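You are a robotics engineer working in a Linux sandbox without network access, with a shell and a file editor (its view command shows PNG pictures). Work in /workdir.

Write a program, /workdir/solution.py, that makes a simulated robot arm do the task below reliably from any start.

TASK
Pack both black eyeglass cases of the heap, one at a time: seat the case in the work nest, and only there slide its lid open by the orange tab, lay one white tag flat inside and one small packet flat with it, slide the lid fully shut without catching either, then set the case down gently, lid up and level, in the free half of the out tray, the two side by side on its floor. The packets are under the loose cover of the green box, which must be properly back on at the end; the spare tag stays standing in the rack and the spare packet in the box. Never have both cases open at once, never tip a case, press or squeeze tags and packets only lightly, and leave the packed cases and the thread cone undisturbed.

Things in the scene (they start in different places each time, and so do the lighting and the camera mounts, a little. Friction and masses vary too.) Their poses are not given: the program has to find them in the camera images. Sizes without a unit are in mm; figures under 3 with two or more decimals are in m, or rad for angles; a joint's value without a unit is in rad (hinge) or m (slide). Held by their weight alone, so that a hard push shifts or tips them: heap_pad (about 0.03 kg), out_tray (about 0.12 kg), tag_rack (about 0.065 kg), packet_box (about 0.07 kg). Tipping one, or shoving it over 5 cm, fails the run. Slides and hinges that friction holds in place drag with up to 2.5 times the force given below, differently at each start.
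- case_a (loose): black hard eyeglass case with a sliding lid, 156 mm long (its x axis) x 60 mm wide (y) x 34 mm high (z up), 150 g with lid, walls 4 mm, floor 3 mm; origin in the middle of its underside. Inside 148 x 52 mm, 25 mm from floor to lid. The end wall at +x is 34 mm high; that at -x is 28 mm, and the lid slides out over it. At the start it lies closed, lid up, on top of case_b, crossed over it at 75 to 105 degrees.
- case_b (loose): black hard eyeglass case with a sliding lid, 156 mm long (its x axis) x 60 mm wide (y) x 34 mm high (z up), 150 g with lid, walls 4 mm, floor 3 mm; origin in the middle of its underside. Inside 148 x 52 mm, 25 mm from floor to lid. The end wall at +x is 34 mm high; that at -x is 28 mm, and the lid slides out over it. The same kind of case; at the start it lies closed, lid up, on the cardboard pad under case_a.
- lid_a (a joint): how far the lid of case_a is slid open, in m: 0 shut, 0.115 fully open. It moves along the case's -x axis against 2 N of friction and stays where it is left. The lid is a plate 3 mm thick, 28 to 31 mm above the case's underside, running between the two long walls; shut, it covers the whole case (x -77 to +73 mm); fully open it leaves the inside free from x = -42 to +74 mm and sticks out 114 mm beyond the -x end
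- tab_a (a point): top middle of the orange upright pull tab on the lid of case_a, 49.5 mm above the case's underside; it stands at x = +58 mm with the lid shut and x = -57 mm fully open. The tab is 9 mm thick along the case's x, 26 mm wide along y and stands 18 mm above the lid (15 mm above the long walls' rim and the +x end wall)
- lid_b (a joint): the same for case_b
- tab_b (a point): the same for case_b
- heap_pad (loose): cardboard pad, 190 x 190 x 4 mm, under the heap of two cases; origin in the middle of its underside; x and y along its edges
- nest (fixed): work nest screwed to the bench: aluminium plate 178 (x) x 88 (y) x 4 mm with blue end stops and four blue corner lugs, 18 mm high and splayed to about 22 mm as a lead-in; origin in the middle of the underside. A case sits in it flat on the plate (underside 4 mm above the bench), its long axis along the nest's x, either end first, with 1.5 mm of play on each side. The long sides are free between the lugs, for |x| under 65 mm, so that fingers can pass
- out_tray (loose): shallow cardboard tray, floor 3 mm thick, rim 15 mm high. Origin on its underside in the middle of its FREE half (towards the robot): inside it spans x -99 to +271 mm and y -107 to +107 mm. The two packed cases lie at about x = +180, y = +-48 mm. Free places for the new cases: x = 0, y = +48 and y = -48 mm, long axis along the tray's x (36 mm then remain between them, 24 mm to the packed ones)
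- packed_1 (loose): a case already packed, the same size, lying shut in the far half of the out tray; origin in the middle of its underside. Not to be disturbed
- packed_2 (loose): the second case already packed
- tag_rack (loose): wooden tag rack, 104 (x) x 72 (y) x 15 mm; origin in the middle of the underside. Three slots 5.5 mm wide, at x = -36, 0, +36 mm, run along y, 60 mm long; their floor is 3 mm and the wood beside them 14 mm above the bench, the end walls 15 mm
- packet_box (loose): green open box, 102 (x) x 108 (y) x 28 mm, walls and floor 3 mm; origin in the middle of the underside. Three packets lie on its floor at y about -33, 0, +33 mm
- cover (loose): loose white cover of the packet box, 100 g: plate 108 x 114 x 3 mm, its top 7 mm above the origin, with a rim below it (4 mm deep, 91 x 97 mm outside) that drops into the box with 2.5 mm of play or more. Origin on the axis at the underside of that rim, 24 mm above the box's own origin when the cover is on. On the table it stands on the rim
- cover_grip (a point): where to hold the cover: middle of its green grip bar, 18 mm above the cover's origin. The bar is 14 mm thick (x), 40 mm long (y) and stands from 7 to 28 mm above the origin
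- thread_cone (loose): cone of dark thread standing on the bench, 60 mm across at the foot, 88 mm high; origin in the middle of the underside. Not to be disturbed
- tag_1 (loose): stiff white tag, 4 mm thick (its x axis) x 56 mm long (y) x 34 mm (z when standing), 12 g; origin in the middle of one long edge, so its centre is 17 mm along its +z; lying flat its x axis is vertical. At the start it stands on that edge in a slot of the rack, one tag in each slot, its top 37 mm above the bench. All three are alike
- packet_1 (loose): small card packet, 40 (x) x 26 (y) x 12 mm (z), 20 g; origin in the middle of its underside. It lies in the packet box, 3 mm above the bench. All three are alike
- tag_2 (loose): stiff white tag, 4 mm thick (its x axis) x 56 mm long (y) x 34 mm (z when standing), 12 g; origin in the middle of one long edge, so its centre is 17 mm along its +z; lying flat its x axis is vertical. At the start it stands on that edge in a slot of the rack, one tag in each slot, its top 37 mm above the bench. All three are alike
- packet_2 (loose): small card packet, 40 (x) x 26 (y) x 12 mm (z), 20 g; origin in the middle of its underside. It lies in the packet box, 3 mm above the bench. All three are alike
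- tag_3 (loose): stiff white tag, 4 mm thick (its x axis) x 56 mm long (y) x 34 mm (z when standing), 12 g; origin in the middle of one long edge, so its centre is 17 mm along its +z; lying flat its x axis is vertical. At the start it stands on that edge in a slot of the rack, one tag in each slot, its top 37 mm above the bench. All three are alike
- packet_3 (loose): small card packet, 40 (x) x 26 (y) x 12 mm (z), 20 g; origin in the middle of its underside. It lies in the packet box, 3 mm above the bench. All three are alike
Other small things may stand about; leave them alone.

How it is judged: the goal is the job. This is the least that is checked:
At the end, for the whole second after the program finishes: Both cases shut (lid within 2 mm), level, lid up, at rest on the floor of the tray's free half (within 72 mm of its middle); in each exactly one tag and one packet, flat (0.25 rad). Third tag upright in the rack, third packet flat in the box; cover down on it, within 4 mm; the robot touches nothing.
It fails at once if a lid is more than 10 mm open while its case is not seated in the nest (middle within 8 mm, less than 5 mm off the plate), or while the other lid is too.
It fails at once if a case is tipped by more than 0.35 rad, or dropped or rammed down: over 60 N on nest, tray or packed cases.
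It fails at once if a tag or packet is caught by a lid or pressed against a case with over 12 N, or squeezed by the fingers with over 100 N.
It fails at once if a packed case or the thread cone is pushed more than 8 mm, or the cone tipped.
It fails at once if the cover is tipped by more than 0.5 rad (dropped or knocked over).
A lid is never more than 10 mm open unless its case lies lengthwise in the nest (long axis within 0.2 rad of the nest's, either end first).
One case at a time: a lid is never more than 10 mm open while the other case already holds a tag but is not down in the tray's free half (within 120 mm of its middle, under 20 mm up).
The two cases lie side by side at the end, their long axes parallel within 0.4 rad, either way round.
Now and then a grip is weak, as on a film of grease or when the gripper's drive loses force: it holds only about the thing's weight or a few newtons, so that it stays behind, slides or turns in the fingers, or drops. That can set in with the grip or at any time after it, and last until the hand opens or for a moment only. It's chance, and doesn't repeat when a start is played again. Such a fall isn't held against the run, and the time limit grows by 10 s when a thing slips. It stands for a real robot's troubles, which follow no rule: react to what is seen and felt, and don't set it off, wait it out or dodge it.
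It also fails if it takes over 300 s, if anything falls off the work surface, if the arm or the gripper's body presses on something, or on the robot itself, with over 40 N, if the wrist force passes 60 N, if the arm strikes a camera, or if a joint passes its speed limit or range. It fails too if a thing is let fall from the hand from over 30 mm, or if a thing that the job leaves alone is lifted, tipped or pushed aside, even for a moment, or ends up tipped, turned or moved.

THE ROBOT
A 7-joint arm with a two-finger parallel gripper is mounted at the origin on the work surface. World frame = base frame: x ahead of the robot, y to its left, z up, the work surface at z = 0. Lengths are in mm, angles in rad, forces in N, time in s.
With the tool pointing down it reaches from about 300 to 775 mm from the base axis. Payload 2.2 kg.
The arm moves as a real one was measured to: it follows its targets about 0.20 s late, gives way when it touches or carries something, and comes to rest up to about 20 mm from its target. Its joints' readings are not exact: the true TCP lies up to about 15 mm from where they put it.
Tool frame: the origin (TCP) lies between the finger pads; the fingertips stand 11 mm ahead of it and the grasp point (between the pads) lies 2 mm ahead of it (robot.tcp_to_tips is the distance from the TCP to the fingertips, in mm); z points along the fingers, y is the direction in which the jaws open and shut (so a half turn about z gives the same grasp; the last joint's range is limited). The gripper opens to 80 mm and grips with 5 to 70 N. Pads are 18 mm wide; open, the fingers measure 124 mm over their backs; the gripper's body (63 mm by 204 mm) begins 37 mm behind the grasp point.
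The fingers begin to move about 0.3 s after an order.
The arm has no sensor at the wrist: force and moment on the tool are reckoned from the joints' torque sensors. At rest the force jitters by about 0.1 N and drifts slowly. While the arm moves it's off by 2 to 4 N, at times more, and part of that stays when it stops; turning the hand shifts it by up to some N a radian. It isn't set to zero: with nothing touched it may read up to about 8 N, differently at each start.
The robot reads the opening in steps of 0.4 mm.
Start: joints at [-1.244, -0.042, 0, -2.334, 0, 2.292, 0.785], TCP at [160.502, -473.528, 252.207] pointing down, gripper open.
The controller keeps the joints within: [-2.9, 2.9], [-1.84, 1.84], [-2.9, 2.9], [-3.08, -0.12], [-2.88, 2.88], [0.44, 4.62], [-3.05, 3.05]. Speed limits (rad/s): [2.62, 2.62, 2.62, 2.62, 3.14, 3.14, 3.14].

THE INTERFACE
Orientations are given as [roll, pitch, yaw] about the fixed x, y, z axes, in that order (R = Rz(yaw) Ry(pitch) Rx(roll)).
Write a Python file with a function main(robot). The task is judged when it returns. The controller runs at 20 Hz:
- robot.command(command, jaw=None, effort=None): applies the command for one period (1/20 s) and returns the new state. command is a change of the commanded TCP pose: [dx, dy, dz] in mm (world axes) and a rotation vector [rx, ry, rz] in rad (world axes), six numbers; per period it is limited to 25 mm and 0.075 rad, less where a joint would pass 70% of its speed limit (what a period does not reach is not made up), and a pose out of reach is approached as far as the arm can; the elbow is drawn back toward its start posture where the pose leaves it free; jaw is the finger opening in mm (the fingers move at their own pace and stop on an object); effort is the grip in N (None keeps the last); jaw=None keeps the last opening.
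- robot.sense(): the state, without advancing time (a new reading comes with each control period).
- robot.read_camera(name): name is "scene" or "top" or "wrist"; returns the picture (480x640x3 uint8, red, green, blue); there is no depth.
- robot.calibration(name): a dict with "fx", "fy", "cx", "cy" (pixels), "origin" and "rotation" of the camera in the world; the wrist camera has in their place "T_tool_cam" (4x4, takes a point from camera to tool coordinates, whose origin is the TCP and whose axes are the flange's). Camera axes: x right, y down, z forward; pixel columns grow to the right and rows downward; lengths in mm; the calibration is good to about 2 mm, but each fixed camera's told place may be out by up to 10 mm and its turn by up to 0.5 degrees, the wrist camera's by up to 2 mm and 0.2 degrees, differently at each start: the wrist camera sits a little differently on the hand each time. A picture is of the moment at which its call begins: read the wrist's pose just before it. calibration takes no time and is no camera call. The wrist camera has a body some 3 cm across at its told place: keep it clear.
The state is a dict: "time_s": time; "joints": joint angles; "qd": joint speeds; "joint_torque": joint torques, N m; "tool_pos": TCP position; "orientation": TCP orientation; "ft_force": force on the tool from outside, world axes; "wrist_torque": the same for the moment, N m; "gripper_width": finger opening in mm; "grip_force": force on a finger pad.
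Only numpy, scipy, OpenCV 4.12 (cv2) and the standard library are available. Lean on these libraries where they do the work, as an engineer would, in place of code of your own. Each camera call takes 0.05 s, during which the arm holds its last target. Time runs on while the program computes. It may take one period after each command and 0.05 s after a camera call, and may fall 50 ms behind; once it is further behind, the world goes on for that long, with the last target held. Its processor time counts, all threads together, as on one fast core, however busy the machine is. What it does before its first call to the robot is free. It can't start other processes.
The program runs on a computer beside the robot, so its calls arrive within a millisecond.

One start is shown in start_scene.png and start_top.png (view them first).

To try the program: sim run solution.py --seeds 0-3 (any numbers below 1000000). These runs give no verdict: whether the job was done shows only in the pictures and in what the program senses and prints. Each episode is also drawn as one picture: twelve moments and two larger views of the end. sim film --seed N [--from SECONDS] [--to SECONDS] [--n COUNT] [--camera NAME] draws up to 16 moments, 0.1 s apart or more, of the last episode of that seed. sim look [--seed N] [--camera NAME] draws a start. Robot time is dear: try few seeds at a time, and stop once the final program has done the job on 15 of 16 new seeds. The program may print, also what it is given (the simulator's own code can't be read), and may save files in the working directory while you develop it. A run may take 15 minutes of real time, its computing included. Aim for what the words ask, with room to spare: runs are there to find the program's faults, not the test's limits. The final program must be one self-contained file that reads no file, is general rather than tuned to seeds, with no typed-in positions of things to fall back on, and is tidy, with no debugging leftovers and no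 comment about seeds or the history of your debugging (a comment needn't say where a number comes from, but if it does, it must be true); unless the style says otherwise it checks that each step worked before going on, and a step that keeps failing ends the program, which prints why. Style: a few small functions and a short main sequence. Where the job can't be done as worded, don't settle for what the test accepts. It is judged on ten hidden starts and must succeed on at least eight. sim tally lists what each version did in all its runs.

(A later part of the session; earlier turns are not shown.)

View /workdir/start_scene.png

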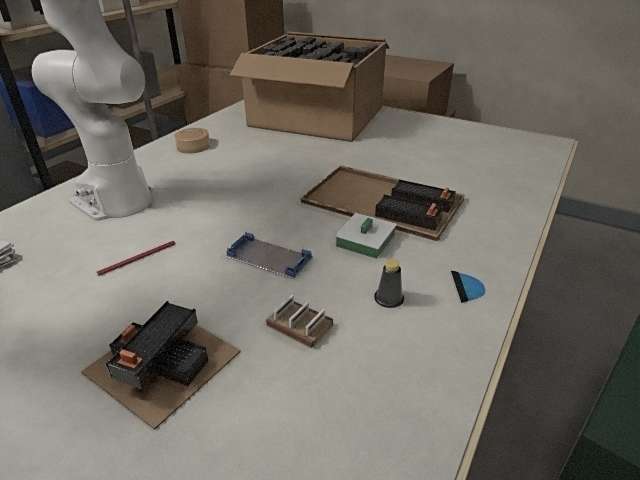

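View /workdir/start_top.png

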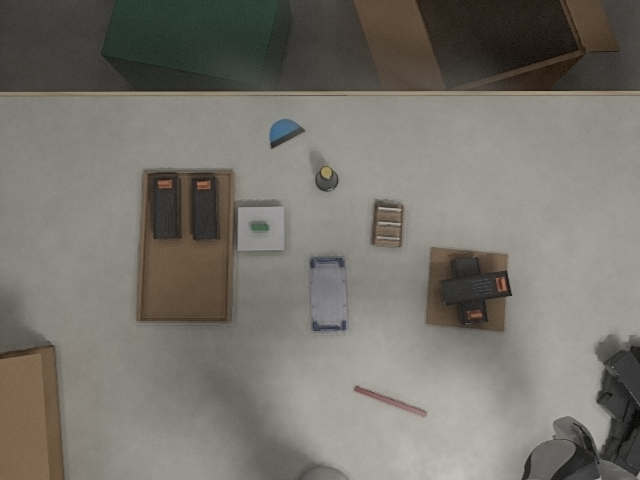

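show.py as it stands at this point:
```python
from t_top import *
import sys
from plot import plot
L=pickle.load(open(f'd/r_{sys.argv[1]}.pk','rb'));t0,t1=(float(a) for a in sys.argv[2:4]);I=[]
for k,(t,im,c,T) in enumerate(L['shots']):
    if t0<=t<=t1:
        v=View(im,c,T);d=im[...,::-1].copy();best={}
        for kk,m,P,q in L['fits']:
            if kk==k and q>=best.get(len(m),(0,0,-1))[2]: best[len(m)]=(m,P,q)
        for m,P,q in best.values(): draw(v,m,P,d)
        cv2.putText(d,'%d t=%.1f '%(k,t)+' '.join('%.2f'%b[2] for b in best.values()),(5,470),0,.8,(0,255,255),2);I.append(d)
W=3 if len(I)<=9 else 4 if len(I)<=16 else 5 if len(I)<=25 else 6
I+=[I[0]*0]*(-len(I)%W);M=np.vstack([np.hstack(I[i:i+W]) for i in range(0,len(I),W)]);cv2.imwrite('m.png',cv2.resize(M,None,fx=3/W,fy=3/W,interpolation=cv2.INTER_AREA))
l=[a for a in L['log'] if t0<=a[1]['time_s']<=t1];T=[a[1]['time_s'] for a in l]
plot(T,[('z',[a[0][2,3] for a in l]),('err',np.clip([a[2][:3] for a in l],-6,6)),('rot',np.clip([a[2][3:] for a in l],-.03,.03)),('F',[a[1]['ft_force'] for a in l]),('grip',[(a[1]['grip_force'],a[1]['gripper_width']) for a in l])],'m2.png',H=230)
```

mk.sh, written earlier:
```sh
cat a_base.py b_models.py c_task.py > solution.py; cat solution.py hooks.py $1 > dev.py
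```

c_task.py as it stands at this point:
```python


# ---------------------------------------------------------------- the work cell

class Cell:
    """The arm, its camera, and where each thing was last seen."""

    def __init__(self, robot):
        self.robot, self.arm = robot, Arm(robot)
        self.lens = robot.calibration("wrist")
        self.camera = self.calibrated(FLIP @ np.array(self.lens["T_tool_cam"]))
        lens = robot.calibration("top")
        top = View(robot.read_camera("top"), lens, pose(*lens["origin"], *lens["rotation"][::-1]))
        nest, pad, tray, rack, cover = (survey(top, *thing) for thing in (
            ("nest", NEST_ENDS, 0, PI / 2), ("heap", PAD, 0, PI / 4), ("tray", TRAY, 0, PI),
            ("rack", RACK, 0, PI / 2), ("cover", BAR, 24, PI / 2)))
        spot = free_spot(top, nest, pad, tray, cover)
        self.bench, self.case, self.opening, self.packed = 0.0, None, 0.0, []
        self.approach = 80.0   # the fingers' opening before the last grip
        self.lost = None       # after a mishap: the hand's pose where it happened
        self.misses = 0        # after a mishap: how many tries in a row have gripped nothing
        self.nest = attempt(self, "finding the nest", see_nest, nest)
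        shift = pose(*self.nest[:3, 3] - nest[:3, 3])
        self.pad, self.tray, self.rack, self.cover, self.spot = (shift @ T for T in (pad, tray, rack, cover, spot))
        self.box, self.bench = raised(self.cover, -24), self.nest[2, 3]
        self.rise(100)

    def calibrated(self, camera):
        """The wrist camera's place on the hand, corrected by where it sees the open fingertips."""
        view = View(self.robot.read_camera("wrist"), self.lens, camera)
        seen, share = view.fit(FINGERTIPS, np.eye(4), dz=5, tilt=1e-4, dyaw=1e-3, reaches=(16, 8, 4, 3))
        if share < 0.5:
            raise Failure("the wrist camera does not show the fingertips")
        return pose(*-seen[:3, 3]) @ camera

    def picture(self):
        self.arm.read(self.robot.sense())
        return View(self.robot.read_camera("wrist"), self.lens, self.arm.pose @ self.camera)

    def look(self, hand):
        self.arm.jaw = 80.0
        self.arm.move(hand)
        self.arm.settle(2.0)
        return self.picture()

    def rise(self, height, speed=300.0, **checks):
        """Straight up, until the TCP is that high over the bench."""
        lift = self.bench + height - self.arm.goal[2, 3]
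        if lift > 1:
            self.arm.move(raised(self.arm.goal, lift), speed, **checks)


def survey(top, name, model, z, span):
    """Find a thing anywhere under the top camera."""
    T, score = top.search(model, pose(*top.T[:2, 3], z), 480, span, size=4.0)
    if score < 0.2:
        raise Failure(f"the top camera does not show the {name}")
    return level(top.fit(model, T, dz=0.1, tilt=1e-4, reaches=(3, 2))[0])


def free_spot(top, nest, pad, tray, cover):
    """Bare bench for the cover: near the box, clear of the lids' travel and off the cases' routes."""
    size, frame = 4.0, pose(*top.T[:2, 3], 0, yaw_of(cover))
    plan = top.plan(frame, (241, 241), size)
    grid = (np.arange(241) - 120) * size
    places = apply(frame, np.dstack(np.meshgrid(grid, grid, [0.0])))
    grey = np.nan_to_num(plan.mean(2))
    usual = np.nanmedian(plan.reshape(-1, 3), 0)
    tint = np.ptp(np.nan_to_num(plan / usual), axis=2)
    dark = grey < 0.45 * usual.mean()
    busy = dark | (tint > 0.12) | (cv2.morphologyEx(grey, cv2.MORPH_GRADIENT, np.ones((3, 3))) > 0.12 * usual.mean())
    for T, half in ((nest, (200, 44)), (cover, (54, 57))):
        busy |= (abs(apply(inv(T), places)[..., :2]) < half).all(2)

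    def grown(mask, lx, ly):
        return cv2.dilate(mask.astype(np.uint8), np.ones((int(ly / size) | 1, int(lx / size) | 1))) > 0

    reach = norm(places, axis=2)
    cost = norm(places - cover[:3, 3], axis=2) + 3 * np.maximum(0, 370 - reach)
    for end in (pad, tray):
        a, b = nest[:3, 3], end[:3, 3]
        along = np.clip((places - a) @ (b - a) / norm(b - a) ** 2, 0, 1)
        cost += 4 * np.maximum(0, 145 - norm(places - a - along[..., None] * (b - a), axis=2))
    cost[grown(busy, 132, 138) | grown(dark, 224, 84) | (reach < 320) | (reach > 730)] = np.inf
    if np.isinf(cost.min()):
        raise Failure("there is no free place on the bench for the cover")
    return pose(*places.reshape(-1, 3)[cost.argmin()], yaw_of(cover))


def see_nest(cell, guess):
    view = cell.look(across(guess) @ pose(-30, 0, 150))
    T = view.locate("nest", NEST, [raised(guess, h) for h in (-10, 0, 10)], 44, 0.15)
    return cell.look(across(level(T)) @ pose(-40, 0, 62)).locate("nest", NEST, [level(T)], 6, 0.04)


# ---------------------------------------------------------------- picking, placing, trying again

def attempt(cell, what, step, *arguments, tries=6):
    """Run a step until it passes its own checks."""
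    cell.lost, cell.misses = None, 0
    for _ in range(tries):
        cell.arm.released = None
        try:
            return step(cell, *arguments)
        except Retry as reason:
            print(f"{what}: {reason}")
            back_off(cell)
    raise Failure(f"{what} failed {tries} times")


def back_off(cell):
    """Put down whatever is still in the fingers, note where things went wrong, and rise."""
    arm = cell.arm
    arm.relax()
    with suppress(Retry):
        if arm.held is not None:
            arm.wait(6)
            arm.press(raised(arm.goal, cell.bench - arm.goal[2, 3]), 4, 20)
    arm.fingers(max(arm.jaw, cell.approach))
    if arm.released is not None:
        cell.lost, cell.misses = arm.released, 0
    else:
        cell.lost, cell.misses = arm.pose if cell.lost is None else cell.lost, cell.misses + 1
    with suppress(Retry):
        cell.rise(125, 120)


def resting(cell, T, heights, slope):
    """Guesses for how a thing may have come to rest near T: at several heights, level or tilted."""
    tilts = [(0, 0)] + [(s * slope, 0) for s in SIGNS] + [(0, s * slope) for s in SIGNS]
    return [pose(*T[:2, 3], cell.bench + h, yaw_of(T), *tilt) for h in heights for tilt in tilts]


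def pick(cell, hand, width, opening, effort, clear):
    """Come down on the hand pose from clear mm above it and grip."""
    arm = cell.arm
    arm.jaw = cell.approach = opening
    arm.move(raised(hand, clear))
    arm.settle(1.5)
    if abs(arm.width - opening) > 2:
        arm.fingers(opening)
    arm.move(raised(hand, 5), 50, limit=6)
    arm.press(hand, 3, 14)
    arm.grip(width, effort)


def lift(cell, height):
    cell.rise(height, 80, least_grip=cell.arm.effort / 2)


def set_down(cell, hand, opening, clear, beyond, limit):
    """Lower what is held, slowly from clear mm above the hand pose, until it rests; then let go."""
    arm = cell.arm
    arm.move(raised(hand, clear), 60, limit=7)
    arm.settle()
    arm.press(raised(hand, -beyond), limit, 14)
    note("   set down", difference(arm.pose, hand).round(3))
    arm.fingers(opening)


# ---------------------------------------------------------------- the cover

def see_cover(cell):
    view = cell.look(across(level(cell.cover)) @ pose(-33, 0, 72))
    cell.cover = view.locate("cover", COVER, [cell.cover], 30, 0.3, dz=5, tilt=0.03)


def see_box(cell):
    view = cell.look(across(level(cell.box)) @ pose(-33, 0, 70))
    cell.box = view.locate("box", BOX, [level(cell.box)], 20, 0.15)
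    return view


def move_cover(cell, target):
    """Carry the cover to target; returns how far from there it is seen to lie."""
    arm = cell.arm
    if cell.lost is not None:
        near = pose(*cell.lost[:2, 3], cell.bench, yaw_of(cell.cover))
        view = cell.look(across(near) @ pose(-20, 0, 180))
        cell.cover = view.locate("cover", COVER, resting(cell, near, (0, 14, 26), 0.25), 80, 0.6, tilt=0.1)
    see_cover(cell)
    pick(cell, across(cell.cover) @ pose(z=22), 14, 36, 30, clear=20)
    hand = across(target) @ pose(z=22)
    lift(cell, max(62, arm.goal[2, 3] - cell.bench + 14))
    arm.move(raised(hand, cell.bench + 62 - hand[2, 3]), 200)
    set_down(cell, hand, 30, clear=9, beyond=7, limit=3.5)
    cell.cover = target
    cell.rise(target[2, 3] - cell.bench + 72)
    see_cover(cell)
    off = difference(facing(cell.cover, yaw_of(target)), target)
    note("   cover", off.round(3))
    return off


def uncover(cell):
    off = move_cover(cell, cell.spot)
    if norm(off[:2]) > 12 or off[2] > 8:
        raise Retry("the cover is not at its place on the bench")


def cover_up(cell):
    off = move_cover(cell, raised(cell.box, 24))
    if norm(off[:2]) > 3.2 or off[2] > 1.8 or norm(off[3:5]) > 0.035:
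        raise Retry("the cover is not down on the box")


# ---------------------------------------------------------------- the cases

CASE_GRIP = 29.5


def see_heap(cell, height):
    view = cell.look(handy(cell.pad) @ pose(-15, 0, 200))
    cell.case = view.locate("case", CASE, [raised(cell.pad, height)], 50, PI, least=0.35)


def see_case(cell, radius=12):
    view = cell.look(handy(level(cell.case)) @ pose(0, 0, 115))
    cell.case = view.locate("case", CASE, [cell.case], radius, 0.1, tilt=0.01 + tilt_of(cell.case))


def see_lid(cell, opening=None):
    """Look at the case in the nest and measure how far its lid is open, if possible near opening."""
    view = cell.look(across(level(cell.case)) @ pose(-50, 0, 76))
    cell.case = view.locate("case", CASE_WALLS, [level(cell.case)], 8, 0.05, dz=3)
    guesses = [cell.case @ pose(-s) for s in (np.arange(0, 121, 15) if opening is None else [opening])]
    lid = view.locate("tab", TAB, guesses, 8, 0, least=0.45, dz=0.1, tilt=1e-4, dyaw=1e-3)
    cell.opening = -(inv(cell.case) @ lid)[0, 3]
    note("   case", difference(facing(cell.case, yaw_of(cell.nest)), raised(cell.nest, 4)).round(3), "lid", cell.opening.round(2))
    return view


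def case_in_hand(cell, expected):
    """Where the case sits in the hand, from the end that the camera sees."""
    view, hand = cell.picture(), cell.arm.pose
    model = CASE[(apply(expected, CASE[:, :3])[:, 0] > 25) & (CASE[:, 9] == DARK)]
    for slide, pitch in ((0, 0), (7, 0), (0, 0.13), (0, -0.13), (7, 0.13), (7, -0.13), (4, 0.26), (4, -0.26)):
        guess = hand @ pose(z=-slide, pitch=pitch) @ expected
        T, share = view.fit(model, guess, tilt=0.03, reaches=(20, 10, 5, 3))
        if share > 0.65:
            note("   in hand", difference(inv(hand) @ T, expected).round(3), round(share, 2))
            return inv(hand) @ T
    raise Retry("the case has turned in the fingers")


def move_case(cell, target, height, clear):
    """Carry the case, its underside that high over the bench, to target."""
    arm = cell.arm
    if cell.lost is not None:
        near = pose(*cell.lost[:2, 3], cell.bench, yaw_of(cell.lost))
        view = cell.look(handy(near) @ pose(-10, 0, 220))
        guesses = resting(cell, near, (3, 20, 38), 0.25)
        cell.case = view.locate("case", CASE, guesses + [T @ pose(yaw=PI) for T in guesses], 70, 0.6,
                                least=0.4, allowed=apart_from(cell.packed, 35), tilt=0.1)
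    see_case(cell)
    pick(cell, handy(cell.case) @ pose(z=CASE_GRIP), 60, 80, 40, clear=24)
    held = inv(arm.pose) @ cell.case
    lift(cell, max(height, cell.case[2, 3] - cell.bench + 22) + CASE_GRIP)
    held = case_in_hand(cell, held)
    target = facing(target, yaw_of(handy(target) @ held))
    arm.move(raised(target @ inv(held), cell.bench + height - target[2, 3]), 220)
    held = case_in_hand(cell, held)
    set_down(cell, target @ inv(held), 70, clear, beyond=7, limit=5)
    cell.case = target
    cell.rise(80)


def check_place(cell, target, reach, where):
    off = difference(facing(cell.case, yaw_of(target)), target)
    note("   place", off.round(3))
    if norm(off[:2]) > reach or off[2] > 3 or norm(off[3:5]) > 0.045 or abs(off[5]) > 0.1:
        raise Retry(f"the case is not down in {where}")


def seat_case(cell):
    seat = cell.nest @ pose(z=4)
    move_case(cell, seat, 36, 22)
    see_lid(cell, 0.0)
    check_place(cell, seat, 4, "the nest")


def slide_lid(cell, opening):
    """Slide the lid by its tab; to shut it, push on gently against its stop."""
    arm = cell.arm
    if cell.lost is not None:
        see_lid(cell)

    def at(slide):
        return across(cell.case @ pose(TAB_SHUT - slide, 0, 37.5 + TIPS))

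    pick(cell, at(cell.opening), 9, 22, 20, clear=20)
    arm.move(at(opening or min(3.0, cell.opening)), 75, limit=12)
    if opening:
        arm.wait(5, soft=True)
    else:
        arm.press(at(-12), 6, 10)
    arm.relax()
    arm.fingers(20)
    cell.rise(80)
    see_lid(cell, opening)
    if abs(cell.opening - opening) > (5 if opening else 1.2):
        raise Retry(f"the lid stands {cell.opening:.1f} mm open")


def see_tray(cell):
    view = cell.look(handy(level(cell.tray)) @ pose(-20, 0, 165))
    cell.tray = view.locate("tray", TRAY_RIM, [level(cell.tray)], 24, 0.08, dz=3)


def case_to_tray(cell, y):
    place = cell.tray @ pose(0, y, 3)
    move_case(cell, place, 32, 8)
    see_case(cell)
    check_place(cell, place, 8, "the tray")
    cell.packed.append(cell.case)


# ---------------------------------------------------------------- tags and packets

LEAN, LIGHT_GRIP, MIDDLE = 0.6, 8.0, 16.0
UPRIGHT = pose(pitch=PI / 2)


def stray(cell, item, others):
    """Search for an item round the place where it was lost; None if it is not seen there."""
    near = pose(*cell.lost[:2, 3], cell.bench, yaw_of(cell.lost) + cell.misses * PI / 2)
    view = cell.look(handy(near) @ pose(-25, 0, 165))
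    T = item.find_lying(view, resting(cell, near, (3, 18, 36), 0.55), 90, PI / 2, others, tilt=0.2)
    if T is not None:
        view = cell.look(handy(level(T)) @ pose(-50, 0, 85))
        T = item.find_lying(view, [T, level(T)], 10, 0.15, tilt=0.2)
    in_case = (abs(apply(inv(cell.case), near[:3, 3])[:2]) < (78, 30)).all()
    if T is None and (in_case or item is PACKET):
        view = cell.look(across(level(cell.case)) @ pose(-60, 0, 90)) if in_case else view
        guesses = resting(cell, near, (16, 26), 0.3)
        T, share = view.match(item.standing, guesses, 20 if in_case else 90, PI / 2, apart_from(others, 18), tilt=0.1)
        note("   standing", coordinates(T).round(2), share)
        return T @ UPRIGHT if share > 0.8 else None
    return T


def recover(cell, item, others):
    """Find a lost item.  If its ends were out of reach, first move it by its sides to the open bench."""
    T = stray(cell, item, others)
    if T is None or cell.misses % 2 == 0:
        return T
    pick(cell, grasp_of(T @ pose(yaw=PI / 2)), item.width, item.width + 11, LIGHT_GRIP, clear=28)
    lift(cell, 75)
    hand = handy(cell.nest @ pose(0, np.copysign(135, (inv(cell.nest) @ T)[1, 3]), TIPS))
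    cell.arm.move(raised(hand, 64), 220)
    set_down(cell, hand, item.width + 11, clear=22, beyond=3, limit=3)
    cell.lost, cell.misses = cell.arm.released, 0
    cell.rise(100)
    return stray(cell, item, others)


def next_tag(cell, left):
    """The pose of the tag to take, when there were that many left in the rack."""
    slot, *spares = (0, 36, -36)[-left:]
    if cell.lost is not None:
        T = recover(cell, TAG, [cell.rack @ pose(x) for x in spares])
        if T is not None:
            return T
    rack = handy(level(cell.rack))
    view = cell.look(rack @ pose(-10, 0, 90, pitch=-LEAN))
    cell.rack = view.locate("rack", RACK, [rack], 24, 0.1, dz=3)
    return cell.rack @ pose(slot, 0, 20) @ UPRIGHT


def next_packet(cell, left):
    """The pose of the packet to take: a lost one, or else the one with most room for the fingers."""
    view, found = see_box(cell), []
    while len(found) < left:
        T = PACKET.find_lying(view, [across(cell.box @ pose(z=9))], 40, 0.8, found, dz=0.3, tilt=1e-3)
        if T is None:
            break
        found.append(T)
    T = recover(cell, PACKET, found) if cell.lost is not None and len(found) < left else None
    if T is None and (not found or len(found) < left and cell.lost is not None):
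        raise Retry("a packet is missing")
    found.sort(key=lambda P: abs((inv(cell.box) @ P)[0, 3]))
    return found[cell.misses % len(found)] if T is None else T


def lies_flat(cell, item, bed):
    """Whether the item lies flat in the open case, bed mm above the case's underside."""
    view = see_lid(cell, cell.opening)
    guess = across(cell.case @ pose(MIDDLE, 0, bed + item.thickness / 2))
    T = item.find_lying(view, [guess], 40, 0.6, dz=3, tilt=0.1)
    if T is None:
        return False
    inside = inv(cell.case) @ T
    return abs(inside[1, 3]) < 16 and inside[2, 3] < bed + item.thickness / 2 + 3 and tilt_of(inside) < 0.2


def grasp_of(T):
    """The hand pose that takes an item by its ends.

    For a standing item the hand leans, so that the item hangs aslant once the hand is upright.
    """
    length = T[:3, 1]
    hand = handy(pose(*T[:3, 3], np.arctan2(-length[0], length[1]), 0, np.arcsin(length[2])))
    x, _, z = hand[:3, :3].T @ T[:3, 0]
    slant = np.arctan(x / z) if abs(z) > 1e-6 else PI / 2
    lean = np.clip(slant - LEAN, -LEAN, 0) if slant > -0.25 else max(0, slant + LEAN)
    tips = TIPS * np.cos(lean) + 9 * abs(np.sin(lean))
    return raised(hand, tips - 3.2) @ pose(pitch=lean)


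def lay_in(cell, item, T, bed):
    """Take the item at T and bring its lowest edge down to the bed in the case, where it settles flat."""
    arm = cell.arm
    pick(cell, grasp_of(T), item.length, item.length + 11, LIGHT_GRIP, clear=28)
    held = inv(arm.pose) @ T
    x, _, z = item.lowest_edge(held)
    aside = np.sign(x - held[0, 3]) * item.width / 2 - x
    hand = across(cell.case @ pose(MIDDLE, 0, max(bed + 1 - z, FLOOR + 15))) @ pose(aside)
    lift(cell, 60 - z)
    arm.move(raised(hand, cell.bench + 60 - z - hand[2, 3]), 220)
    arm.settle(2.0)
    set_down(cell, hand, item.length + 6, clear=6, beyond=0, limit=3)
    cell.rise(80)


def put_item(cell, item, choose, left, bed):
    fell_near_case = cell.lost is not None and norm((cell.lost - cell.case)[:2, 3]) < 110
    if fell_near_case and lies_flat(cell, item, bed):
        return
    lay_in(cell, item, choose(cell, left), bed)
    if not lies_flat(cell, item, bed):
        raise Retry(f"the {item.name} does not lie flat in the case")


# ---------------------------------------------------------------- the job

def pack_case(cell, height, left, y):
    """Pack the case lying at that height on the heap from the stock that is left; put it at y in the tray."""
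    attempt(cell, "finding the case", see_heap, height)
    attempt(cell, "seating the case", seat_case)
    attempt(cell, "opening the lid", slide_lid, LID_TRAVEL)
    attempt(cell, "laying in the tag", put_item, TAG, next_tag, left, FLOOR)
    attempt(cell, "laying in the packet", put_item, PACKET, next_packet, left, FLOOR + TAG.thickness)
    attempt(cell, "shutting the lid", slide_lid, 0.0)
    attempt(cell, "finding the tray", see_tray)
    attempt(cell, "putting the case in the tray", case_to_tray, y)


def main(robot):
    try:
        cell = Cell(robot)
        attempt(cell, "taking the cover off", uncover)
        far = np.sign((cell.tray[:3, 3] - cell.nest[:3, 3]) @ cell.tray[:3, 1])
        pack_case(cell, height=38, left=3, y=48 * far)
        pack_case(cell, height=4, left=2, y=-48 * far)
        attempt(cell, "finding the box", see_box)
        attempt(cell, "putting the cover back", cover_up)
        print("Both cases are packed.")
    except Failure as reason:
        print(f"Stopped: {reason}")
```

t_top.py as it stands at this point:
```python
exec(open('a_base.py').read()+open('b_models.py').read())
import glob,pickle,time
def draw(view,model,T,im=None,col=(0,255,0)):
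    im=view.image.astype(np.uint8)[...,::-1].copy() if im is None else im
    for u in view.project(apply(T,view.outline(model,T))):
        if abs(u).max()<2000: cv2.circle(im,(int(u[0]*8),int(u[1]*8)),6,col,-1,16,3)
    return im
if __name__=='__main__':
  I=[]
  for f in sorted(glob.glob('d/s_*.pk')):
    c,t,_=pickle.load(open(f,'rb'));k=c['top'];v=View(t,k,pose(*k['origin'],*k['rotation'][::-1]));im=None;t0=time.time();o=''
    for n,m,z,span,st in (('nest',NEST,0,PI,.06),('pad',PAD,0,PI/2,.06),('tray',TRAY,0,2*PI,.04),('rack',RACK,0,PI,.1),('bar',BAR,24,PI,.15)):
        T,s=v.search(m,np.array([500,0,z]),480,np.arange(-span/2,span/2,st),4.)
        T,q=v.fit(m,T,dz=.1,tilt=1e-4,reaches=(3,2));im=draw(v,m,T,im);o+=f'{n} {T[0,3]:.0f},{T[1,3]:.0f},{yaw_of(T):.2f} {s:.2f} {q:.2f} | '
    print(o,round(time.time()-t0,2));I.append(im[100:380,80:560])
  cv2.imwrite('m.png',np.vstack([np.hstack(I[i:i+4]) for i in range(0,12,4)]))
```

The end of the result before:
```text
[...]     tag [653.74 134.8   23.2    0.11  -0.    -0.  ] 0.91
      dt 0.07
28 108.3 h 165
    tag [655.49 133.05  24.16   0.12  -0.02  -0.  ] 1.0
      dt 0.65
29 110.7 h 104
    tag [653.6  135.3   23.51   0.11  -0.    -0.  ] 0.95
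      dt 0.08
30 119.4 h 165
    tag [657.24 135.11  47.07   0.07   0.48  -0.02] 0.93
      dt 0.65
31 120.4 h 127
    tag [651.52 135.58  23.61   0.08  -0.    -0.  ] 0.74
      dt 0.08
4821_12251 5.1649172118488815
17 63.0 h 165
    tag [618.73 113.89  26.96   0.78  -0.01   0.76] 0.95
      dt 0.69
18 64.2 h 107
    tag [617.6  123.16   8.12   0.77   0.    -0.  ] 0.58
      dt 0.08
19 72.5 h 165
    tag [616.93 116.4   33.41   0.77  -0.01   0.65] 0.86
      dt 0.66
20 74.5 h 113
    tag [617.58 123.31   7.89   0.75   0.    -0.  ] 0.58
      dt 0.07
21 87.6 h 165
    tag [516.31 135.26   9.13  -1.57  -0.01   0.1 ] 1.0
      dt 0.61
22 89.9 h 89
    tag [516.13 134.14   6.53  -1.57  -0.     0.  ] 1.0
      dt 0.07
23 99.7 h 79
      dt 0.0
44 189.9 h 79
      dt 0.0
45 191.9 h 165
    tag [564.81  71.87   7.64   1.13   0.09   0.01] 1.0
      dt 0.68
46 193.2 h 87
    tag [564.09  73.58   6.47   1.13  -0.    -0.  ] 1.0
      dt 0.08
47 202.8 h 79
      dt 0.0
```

```bash
cd /workdir && python3 - <<'E'
s=open('c_task.py').read()
def R(a,b):
    global s
    assert s.count(a)==1,a
    s=s.replace(a,b)
R('''    T = item.find_lying(view, resting(cell, near, (3, 18, 36), 0.55), 90, PI / 2, others, tilt=0.2)
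    if T is not None:
        view = cell.look(handy(level(T)) @ pose(-50, 0, 85))
        T = item.find_lying(view, [T, level(T)], 10, 0.15, tilt=0.2)
''','''    T = item.find_lying(view, resting(cell, near, (3, 18, 36), 0.55), 90, PI / 2, others, looks=3, tilt=0.2)
    if T is not None:
        view = cell.look(handy(level(T)) @ pose(-50, 0, 85))
        on_bench_or_rack = [pose(*T[:2, 3], cell.bench + h + item.thickness / 2, yaw_of(T)) for h in (0, 15)]
        flat = item.find_lying(view, on_bench_or_rack, 14, 0.15, least=0.85, dz=1, tilt=0.003)
        T = item.find_lying(view, [T, level(T)], 10, 0.15, tilt=0.2) if flat is None else flat
''')
R('.locate("nest", NEST, [level(T)], 6, 0.04)','.locate("nest", NEST, [level(T)], 6, 0.04, tilt=0.002)')
R('''    arm.move(at(opening or min(3.0, cell.opening)), 75, limit=12)
    if opening:
        arm.wait(5, soft=True)
    else:
        arm.press(at(-12), 6, 10)
    arm.relax()
''','''    way = 1 if opening else -1
    arm.move(at(opening - way * min(3.0, abs(opening - cell.opening))), 75, limit=12)
    arm.press(at(opening + way * 12), 6 - way, 10)
'''.replace('6 - way','6'))
R('''"""Slide the lid by its tab; to shut it, push on gently against its stop."""''','''"""Slide the lid by its tab to either end of its travel, and push on gently against the stop."""''')
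R("(5 if opening else 1.2)","(7 if opening else 1.2)")
R('''def cover_up(cell):
    off =''','''def cover_up(cell):
    """Put the cover on the box.  After a miss, which may have shifted the box, take it off and look again."""
    if cell.lost is not None and norm((cell.lost - cell.box)[:2, 3]) < 60:
        uncover(cell)
        cell.lost = None
    see_box(cell)
    off =''')
R('''        attempt(cell, "finding the box", see_box)
''','')
open('c_task.py','w').write(s)
E
sh mk.sh; sim run dev.py --seeds 20-23 | grep -v -E "in hand|set down"
```

```text
seed 20: ran (185.08 s, 2.13 s of it while the program computed)
  peaks (forces smoothed over 0.04 s; joint_speed as a share of its limit): {'wrist_N': 14.91, 'joint_speed': 0.53}
  printed:
      16.8    cover [ 1.028 -1.366  2.082 -0.024 -0.016  0.   ]
      33.2    case [-1.173  0.064 -0.898 -0.008 -0.017  0.006] lid -0.03
      33.2    place [-1.179  0.064 -0.898 -0.008 -0.017  0.006]
      42.0    case [ 0.687  2.392 -0.904 -0.006 -0.015  0.   ] lid 113.85
      56.8    case [ 1.14   2.23  -0.303 -0.007 -0.014  0.   ] lid 111.92
      56.8     tag [485.97  -9.52  13.08   1.74  -0.01  -0.  ] 1.0
      58.4     packet [ 652.19 -155.15   15.      1.65    0.02   -0.01] 0.81
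      58.4     packet [ 645.31 -122.68   15.43    1.64    0.02   -0.01] 0.84
      58.5     packet [ 651.28 -188.     15.4     1.63    0.02   -0.01] 0.81
      68.7    case [ 0.942  2.404 -0.559 -0.007 -0.014 -0.   ] lid 112.23
      68.8     packet [487.04  -4.4   20.83   1.71   0.04  -0.02] 0.84
      77.6    case [-1.51   0.25  -0.786 -0.008 -0.016 -0.001] lid -0.11
      93.0    place [ 1.716 -0.011  0.12   0.     0.009 -0.003]
     111.0    case [ 1.06  -0.581 -0.841 -0.01  -0.015 -0.   ] lid -0.0
     111.0    place [ 1.054 -0.581 -0.841 -0.01  -0.015 -0.   ]
     119.7    case [ 0.993  1.459 -0.617 -0.008 -0.012 -0.001] lid 113.45
     134.7    case [ 1.093  1.415 -0.537 -0.008 -0.011 -0.001] lid 113.37
     134.8     tag [486.23 -10.74  12.47   1.74  -0.02  -0.  ] 1.0
     136.4     packet [ 652.15 -155.14   14.94    1.65    0.02   -0.01] 0.84
     136.4     packet [ 645.25 -122.67   15.39    1.64    0.02   -0.01] 0.84
     146.5    case [ 1.091  1.618 -0.51  -0.007 -0.009 -0.002] lid 113.27
     146.6     packet [487.02  -4.95  20.9    1.71   0.03  -0.02] 0.84
     155.5    case [-1.48  -0.253 -0.755 -0.008 -0.016 -0.001] lid -0.06
     170.1    place [ 1.685 -0.044 -0.123  0.004  0.001 -0.004]
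     183.5    cover [-0.994 -0.458  0.176 -0.001  0.002 -0.002]
     183.5 Both cases are packed.
    log 4971_12423
seed 21: ran (186.15 s, 2.15 s of it while the program computed)
  peaks (forces smoothed over 0.04 s; joint_speed as a share of its limit): {'wrist_N': 13.25, 'joint_speed': 0.47}
  printed:
      17.8    cover [ 0.878  4.473 -1.658 -0.01  -0.015 -0.   ]
      35.8    case [ 0.096 -1.343 -0.522 -0.006 -0.015 -0.002] lid 0.03
      35.8    place [ 0.095 -1.339 -0.522 -0.006 -0.015 -0.002]
      44.4    case [ 1.231  0.399 -0.089 -0.007 -0.012  0.009] lid 113.24
      59.2    case [ 1.304  0.284 -0.163 -0.006 -0.01   0.007] lid 113.23
      59.3     tag [482.1    1.13  12.88   1.59  -0.     0.01] 1.0
      61.0     packet [ 647.18 -125.05   15.46    1.51    0.01   -0.02] 0.84
      61.0     packet [ 640.89 -190.74   15.09    1.5     0.01   -0.02] 0.6
      61.0     packet [ 643.47 -159.12   14.95    1.48    0.01   -0.02] 0.84
      71.0    case [ 1.312  0.474 -0.008 -0.006 -0.013  0.008] lid 111.77
      71.1     packet [483.41   6.95  21.4    1.56   0.06  -0.02] 0.84
      80.0    case [-1.579 -1.666 -0.394 -0.004 -0.017  0.008] lid 0.04
      95.3    place [ 0.013 -2.011 -0.481 -0.004  0.003 -0.01 ]
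     113.1    case [ 0.815 -1.517 -0.457 -0.007 -0.017  0.005] lid 0.1
     113.1    place [ 0.814 -1.513 -0.457 -0.007 -0.017  0.005]
     121.4    case [ 1.166  0.523 -0.006 -0.006 -0.02   0.01 ] lid 113.37
     135.9    case [ 4.352  0.376  0.025 -0.008 -0.017  0.009] lid 108.83
     136.0     tag [481.9    2.82  12.35   1.58  -0.02  -0.  ] 1.0
     137.7     packet [ 643.39 -159.16   14.96    1.48    0.01   -0.01] 0.82
     137.7     packet [ 640.84 -191.07   14.9     1.49    0.01   -0.01] 0.77
     147.8    case [ 1.372  0.544  0.094 -0.006 -0.015  0.009] lid 111.73
     147.8     packet [486.24   7.36  21.71   1.57   0.05  -0.02] 0.84
     156.8    case [-1.634 -1.528 -0.437 -0.006 -0.019  0.009] lid 0.11
     170.8    place [ 0.412 -2.177  1.243 -0.002 -0.007 -0.002]
     184.6    cover [ 1.768 -0.029  0.393 -0.006 -0.002 -0.002]
     184.6 Both cases are packed.
    log 4964_12263
seed 22: ran (217.28 s, 4.43 s of it while the program computed)
  peaks (forces smoothed over 0.04 s; joint_speed as a share of its limit): {'wrist_N': 14.08, 'joint_speed': 0.53}
  printed:
      18.5    cover [ 1.839  0.743 -1.805  0.004 -0.017  0.005]
      36.0    case [ 0.931 -1.443 -0.691 -0.003 -0.012 -0.005] lid 0.03
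      36.0    place [ 0.933 -1.444 -0.691 -0.003 -0.012 -0.005]
      44.6    case [ 1.035 -0.283 -0.677 -0.003 -0.012  0.006] lid 113.74
      59.7    case [ 1.11  -0.424 -0.645 -0.003 -0.013  0.006] lid 113.7
      59.8     tag [480.12   6.42  13.55   1.68   0.02  -0.02] 1.0
      61.6     packet [649.74 123.91  15.16   1.57   0.    -0.02] 0.84
      61.6     packet [650.48 190.48  15.47   1.56   0.    -0.02] 0.84
      61.6     packet [649.67 156.66  14.95   1.55   0.    -0.02] 0.84
      71.6    case [ 1.066 -0.192 -0.64  -0.002 -0.011  0.006] lid 113.7
      71.7     packet [480.78   6.75  20.27   1.67   0.06  -0.01] 0.82
      80.6    case [-1.329 -2.111 -0.677 -0.002 -0.013  0.007] lid 0.05
      88.2 putting the case in the tray: the grip has gone weak
      98.2 putting the case in the tray: the fingers closed to 45.2 mm instead of 60 mm
     106.6 putting the case in the tray: the grip has gone weak
     125.0    place [-1.959 -1.649  1.211  0.01   0.017 -0.004]
     142.9    case [ 1.147 -1.828 -0.553 -0.004 -0.014  0.001] lid 0.09
     142.9    place [ 1.148 -1.829 -0.553 -0.004 -0.014  0.001]
     151.3    case [ 1.194  0.296 -0.384 -0.002 -0.007  0.003] lid 113.27
     166.1    case [ 1.129  0.158 -0.467 -0.005 -0.012  0.006] lid 113.5
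     166.2     tag [480.22   6.63  12.8    1.68   0.01  -0.01] 1.0
     167.9     packet [649.86 123.87  15.19   1.58   0.    -0.02] 0.84
     167.9     packet [650.62 190.47  15.51   1.56   0.    -0.02] 0.84
     178.4    case [ 1.188  0.398 -0.303 -0.004 -0.01   0.005] lid 113.29
     178.5     packet [480.86   7.07  21.21   1.67   0.05  -0.02] 0.84
     187.4    case [-1.302 -1.844 -0.609 -0.004 -0.015  0.005] lid 0.11
     201.9    place [ 3.442 -0.335 -0.071 -0.    -0.001 -0.003]
     215.8    cover [ 1.954  0.735  0.41  -0.007 -0.002 -0.001]
     215.8 Both cases are packed.
    log 4665_12117
seed 23: ran (194.32 s, 2.77 s of it while the program computed)
  peaks (forces smoothed over 0.04 s; joint_speed as a share of its limit): {'wrist_N': 11.73, 'joint_speed': 0.43}
  printed:
      18.4    cover [ 2.199  0.738 -1.351 -0.002 -0.021  0.   ]
      35.0    case [ 1.044 -1.702 -0.753 -0.004 -0.017  0.002] lid 0.03
      35.0    place [ 1.049 -1.704 -0.753 -0.004 -0.017  0.002]
      43.5    case [ 1.104 -0.18  -0.721 -0.005 -0.014  0.008] lid 113.67
      57.4    case [ 1.173 -0.255 -0.654 -0.004 -0.014  0.007] lid 113.59
      57.5     tag [469.24   5.91  12.9    1.61   0.01  -0.02] 1.0
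      59.3     packet [655.08 195.05  15.38   1.47   0.01  -0.02] 0.84
      59.3     packet [653.36 162.23  14.95   1.5    0.01  -0.02] 0.79
      59.3     packet [650.8  129.6   15.26   1.5    0.01  -0.02] 0.84
      69.4    case [ 1.13  -0.073 -0.685 -0.003 -0.013  0.007] lid 113.62
      69.5     packet [469.35   6.52  20.72   1.61   0.04  -0.01] 0.84
      78.3    case [-1.434 -1.918 -0.74  -0.003 -0.017  0.008] lid 0.0
      93.2    place [-0.147 -0.348 -0.341  0.017  0.012 -0.003]
     101.2 seating the case: the grip has gone weak
     120.8    case [ 1.135 -1.862 -0.632 -0.004 -0.017  0.003] lid 0.0
     120.8    place [ 1.14  -1.865 -0.632 -0.004 -0.017  0.003]
     129.2    case [ 0.97   0.581 -0.853 -0.005 -0.014  0.009] lid 113.79
     142.8    case [ 1.168  0.468 -0.497 -0.005 -0.017  0.009] lid 112.12
     142.9     tag [468.7    5.72  12.22   1.61   0.01  -0.01] 1.0
     144.8     packet [655.09 195.16  15.48   1.47   0.01  -0.02] 0.84
     144.8     packet [653.38 162.43  15.03   1.5    0.01  -0.02] 0.84
     154.8    case [ 1.178  0.64  -0.478 -0.005 -0.015  0.008] lid 112.1
     154.9     packet [469.28   7.06  19.83   1.61   0.06  -0.02] 0.84
     163.8    case [-1.43  -1.737 -0.696 -0.004 -0.018  0.006] lid 0.01
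     178.2    place [ 0.416 -2.06   0.863  0.005  0.    -0.001]
     192.8    cover [ 2.442  0.724  0.58  -0.003 -0.002 -0.001]
     192.8 Both cases are packed.
    log 4868_12459
seed 20 drawn, picture: /workdir/pics/film_48_20.png
seed 21 drawn, picture: /workdir/pics/film_48_21.png
seed 22 drawn, picture: /workdir/pics/film_48_22.png
seed 23 drawn, picture: /workdir/pics/film_48_23.png
4 run
```

```bash
cd /workdir && python3 show.py 4665_12117 80 126
```

View /workdir/m.png

View /workdir/m2.png

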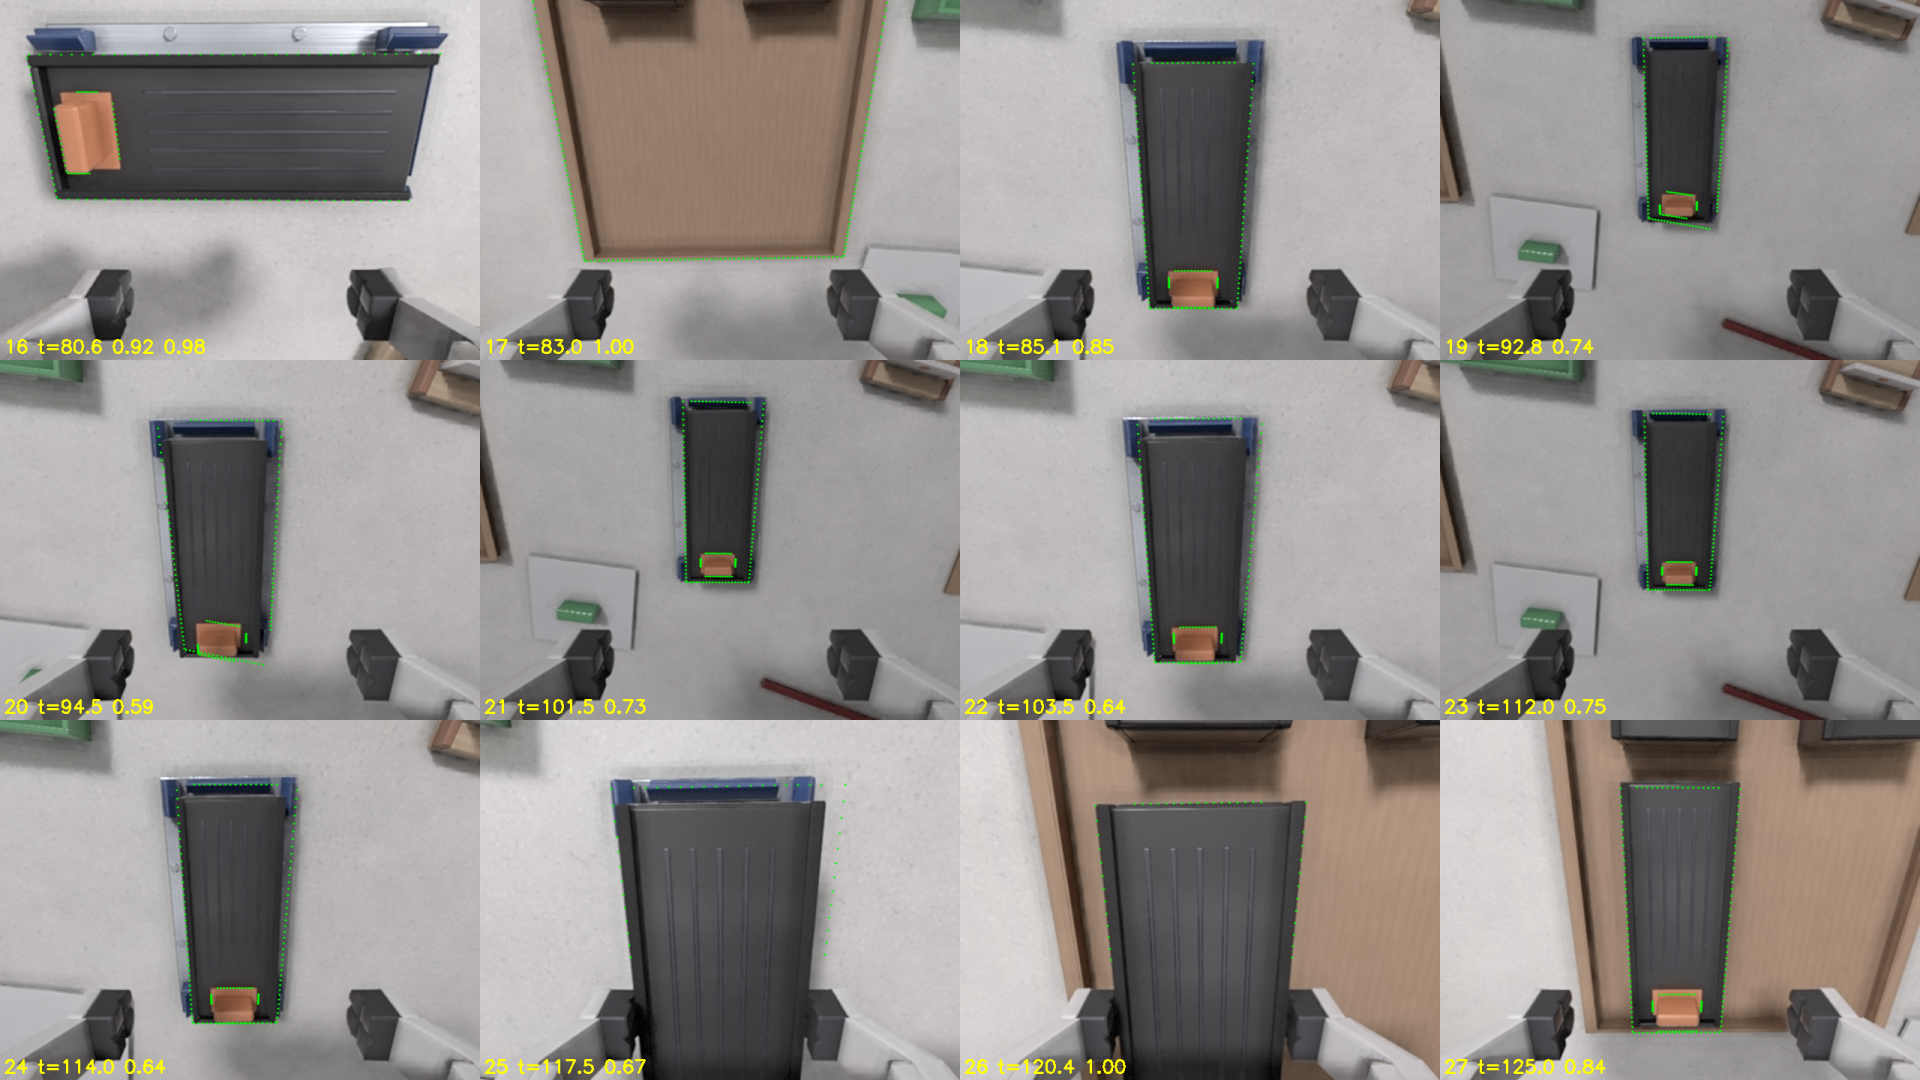

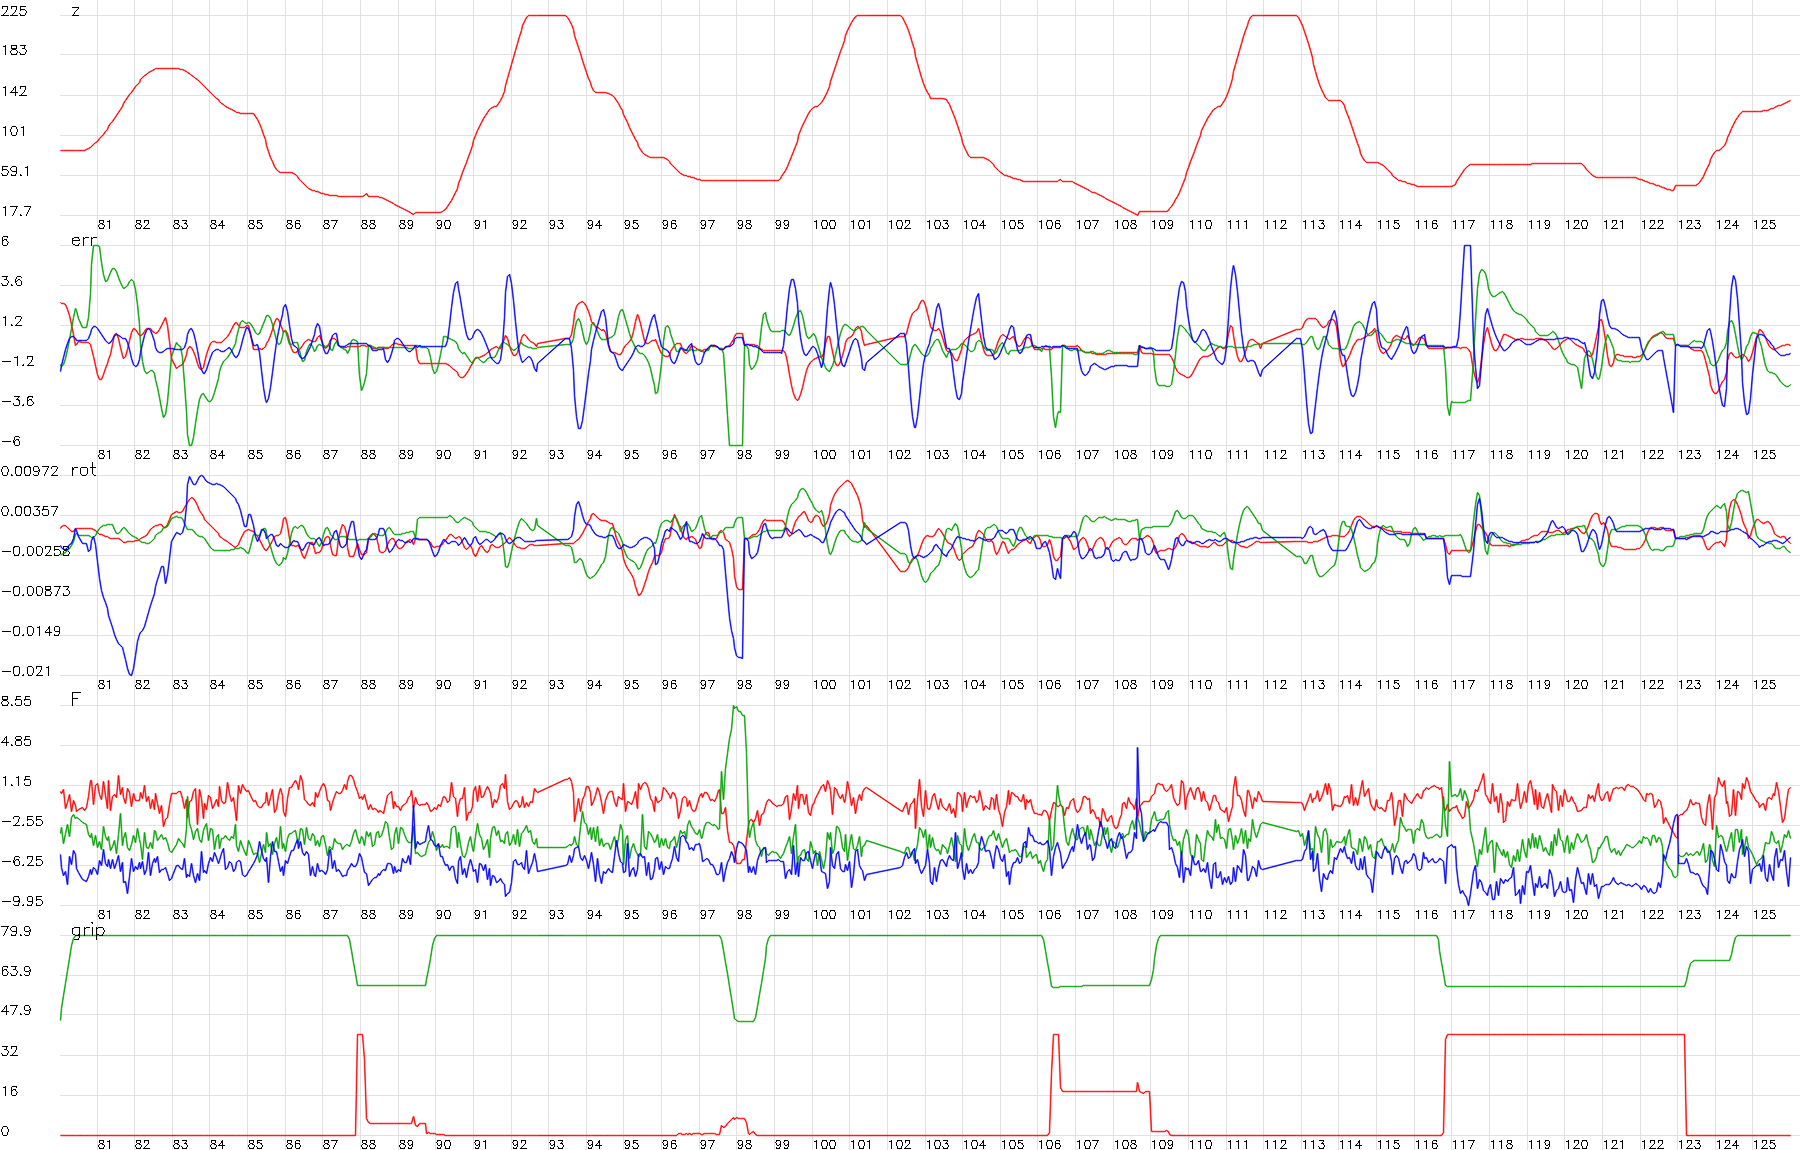

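```bash
cd /workdir && cat > t_d.py <<'E'
exec(open('a_base.py').read()+open('b_models.py').read()+open('c_task.py').read())
import pickle,glob,time,types,sys
np.set_printoptions(precision=2,suppress=True,linewidth=190)
def mk(k):
    def shade(rgb,colour):
        return np.maximum((rgb*COLOURS[colour]).sum(-1)+(colour==DARK)*(255-np.float32(k)*np.ptp(rgb,axis=-1)),0).astype(np.float32)
    return shade
L=pickle.load(open('d/r_4665_12117.pk','rb'));cell=types.SimpleNamespace(bench=5.5)
true=[P for k,m,P,q in L['fits'] if k==16 and len(m)==len(CASE_WALLS)][-1];print(coordinates(true))
for kk in (0,1,1.5,2.2):
    shade=mk(kk);print(kk)
    for k in (19,21,23):
        v=View(*L['shots'][k][1:]);g=resting(cell,true,(3,20,38),.25)
        T,q=v.match(CASE,g+[T@pose(yaw=PI) for T in g],70,.6,tilt=.1);print('  ',k,difference(T,true),round(q,2))
        v=View(*L['shots'][k+1][1:]);T,q=v.match(CASE,[T],12,.1,tilt=.01+tilt_of(T));print('  ',k+1,difference(T,true),round(q,2))
    v=View(*L['shots'][18][1:]);T,q=v.match(CASE,[true],12,.1,tilt=.01+tilt_of(true));print('  ',18,difference(T,true),round(q,2))
import os
res={}
for f in sorted(glob.glob('d/r_*'),key=os.path.getmtime)[-8:]:
    L=pickle.load(open(f,'rb'));B={}
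    for k,m,P,q in L['fits']:
        if k>1 and (m[:,9]==DARK).sum()>30 and q>B.get(k,(0,0,0))[2]:B[k]=(m,P,q)
    for k,(m,P,q) in B.items():
        v=View(*L['shots'][k][1:]);r=[]
        for kk in (0,1,1.5,2.2):
            shade=mk(kk);T,q2=v.fit(m,P,dz=3);r.append((q2,*difference(T,P)[:3]))
        res.setdefault(len(m) if len(m) in(len(CASE),len(CASE_WALLS)) else 'hand',[]).append(r)
for k,r in res.items():
    r=np.array(r);print(k,len(r));print(' mean',r.mean(0).tolist() and r.mean(0));print(' min share',r[...,0].min(0),np.percentile(r[...,0],10,axis=0),'sd',r[...,1:].std(0).ravel())
E
python3 t_d.py
```

```text
[494.22   7.51   8.12   3.24   0.01   0.  ]
0
   19 [ 10.7  -11.08  21.18  -0.32  -0.04  -0.01] 0.74
   20 [ 13.34 -10.01  17.76  -0.35  -0.04  -0.01] 0.62
   21 [ 0.98 -2.17  0.54 -0.01 -0.02 -0.  ] 0.9
   22 [-0.43 -0.19 -0.43 -0.01 -0.01 -0.  ] 0.92
   23 [ 8.39 -1.6  13.52  0.02 -0.05 -0.02] 0.76
   24 [ 7.81 -0.57  9.98  0.01 -0.06 -0.02] 0.66
   18 [ 0.11  0.54  0.22 -0.01 -0.   -0.  ] 0.85
1
   19 [ 3.11 -1.47  4.71  0.01  0.02 -0.  ] 0.93
   20 [ 7.29  0.37  8.5  -0.01 -0.01  0.01] 0.68
   21 [ 2.95 -1.19  4.18  0.01  0.02 -0.  ] 0.91
   22 [ 3.99  0.41  3.03 -0.01  0.03  0.  ] 0.75
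   23 [ 3.82 -1.7   4.43 -0.    0.02 -0.01] 0.91
   24 [ 6.28  0.2   4.03 -0.01  0.06  0.  ] 0.66
   18 [ 2.54  0.39  2.2  -0.02  0.02  0.  ] 0.85
1.5
   19 [ 3.09 -1.57  4.66  0.    0.02 -0.  ] 0.95
   20 [ 3.85 -0.37  2.95 -0.01  0.03  0.  ] 0.78
   21 [ 2.89 -1.3   4.04  0.    0.02 -0.  ] 0.92
   22 [ 2.72  0.27  2.37 -0.    0.01 -0.  ] 0.85
   23 [ 3.82 -1.75  4.43 -0.    0.02 -0.01] 0.92
   24 [ 6.27  0.18  4.02 -0.01  0.06  0.  ] 0.66
   18 [ 1.91  0.71  1.69 -0.01  0.01 -0.  ] 0.85
2.2
   19 [ 3.13 -1.66  4.75 -0.    0.01 -0.  ] 0.94
   20 [ 2.85 -0.58  2.61 -0.01  0.01 -0.  ] 0.81
   21 [ 2.9  -1.3   4.07  0.    0.01 -0.  ] 0.93
   22 [ 3.18  0.35  2.73 -0.    0.02  0.  ] 0.87
   23 [ 3.78 -1.76  4.37 -0.    0.02 -0.01] 0.93
   24 [ 6.32  0.23  3.87 -0.01  0.05  0.  ] 0.64
   18 [ 2.41  0.73  1.98 -0.01  0.02  0.  ] 0.83
157 72
 mean [[ 0.86 -0.01 -0.02  0.  ]
 [ 0.87  0.11 -0.02  0.03]
 [ 0.86  0.21 -0.01  0.11]
 [ 0.86  0.21  0.01  0.06]]
 min share [0.56 0.55 0.54 0.52] [0.68 0.68 0.68 0.67] sd [0.17 0.06 0.08 0.64 0.1  0.5  0.82 0.12 0.63 0.94 0.14 0.78]
hand 58
 mean [[ 0.93 -0.   -0.    0.  ]
 [ 0.93  0.02  0.    0.  ]
 [ 0.93  0.04  0.01 -0.01]
 [ 0.93  0.07  0.01 -0.01]]
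 min share [0.65 0.65 0.65 0.67] [0.8  0.81 0.81 0.79] sd [0.04 0.01 0.05 0.13 0.02 0.03 0.16 0.04 0.04 0.22 0.05 0.09]
98 72
 mean [[ 0.89 -0.2  -0.09 -0.07]
 [ 0.91 -0.21 -0.09 -0.08]
 [ 0.92 -0.21 -0.09 -0.08]
 [ 0.93 -0.21 -0.09 -0.08]]
 min share [0.65 0.65 0.62 0.61] [0.83 0.87 0.87 0.88] sd [0.64 0.07 0.15 0.64 0.07 0.15 0.64 0.07 0.15 0.65 0.07 0.15]
```

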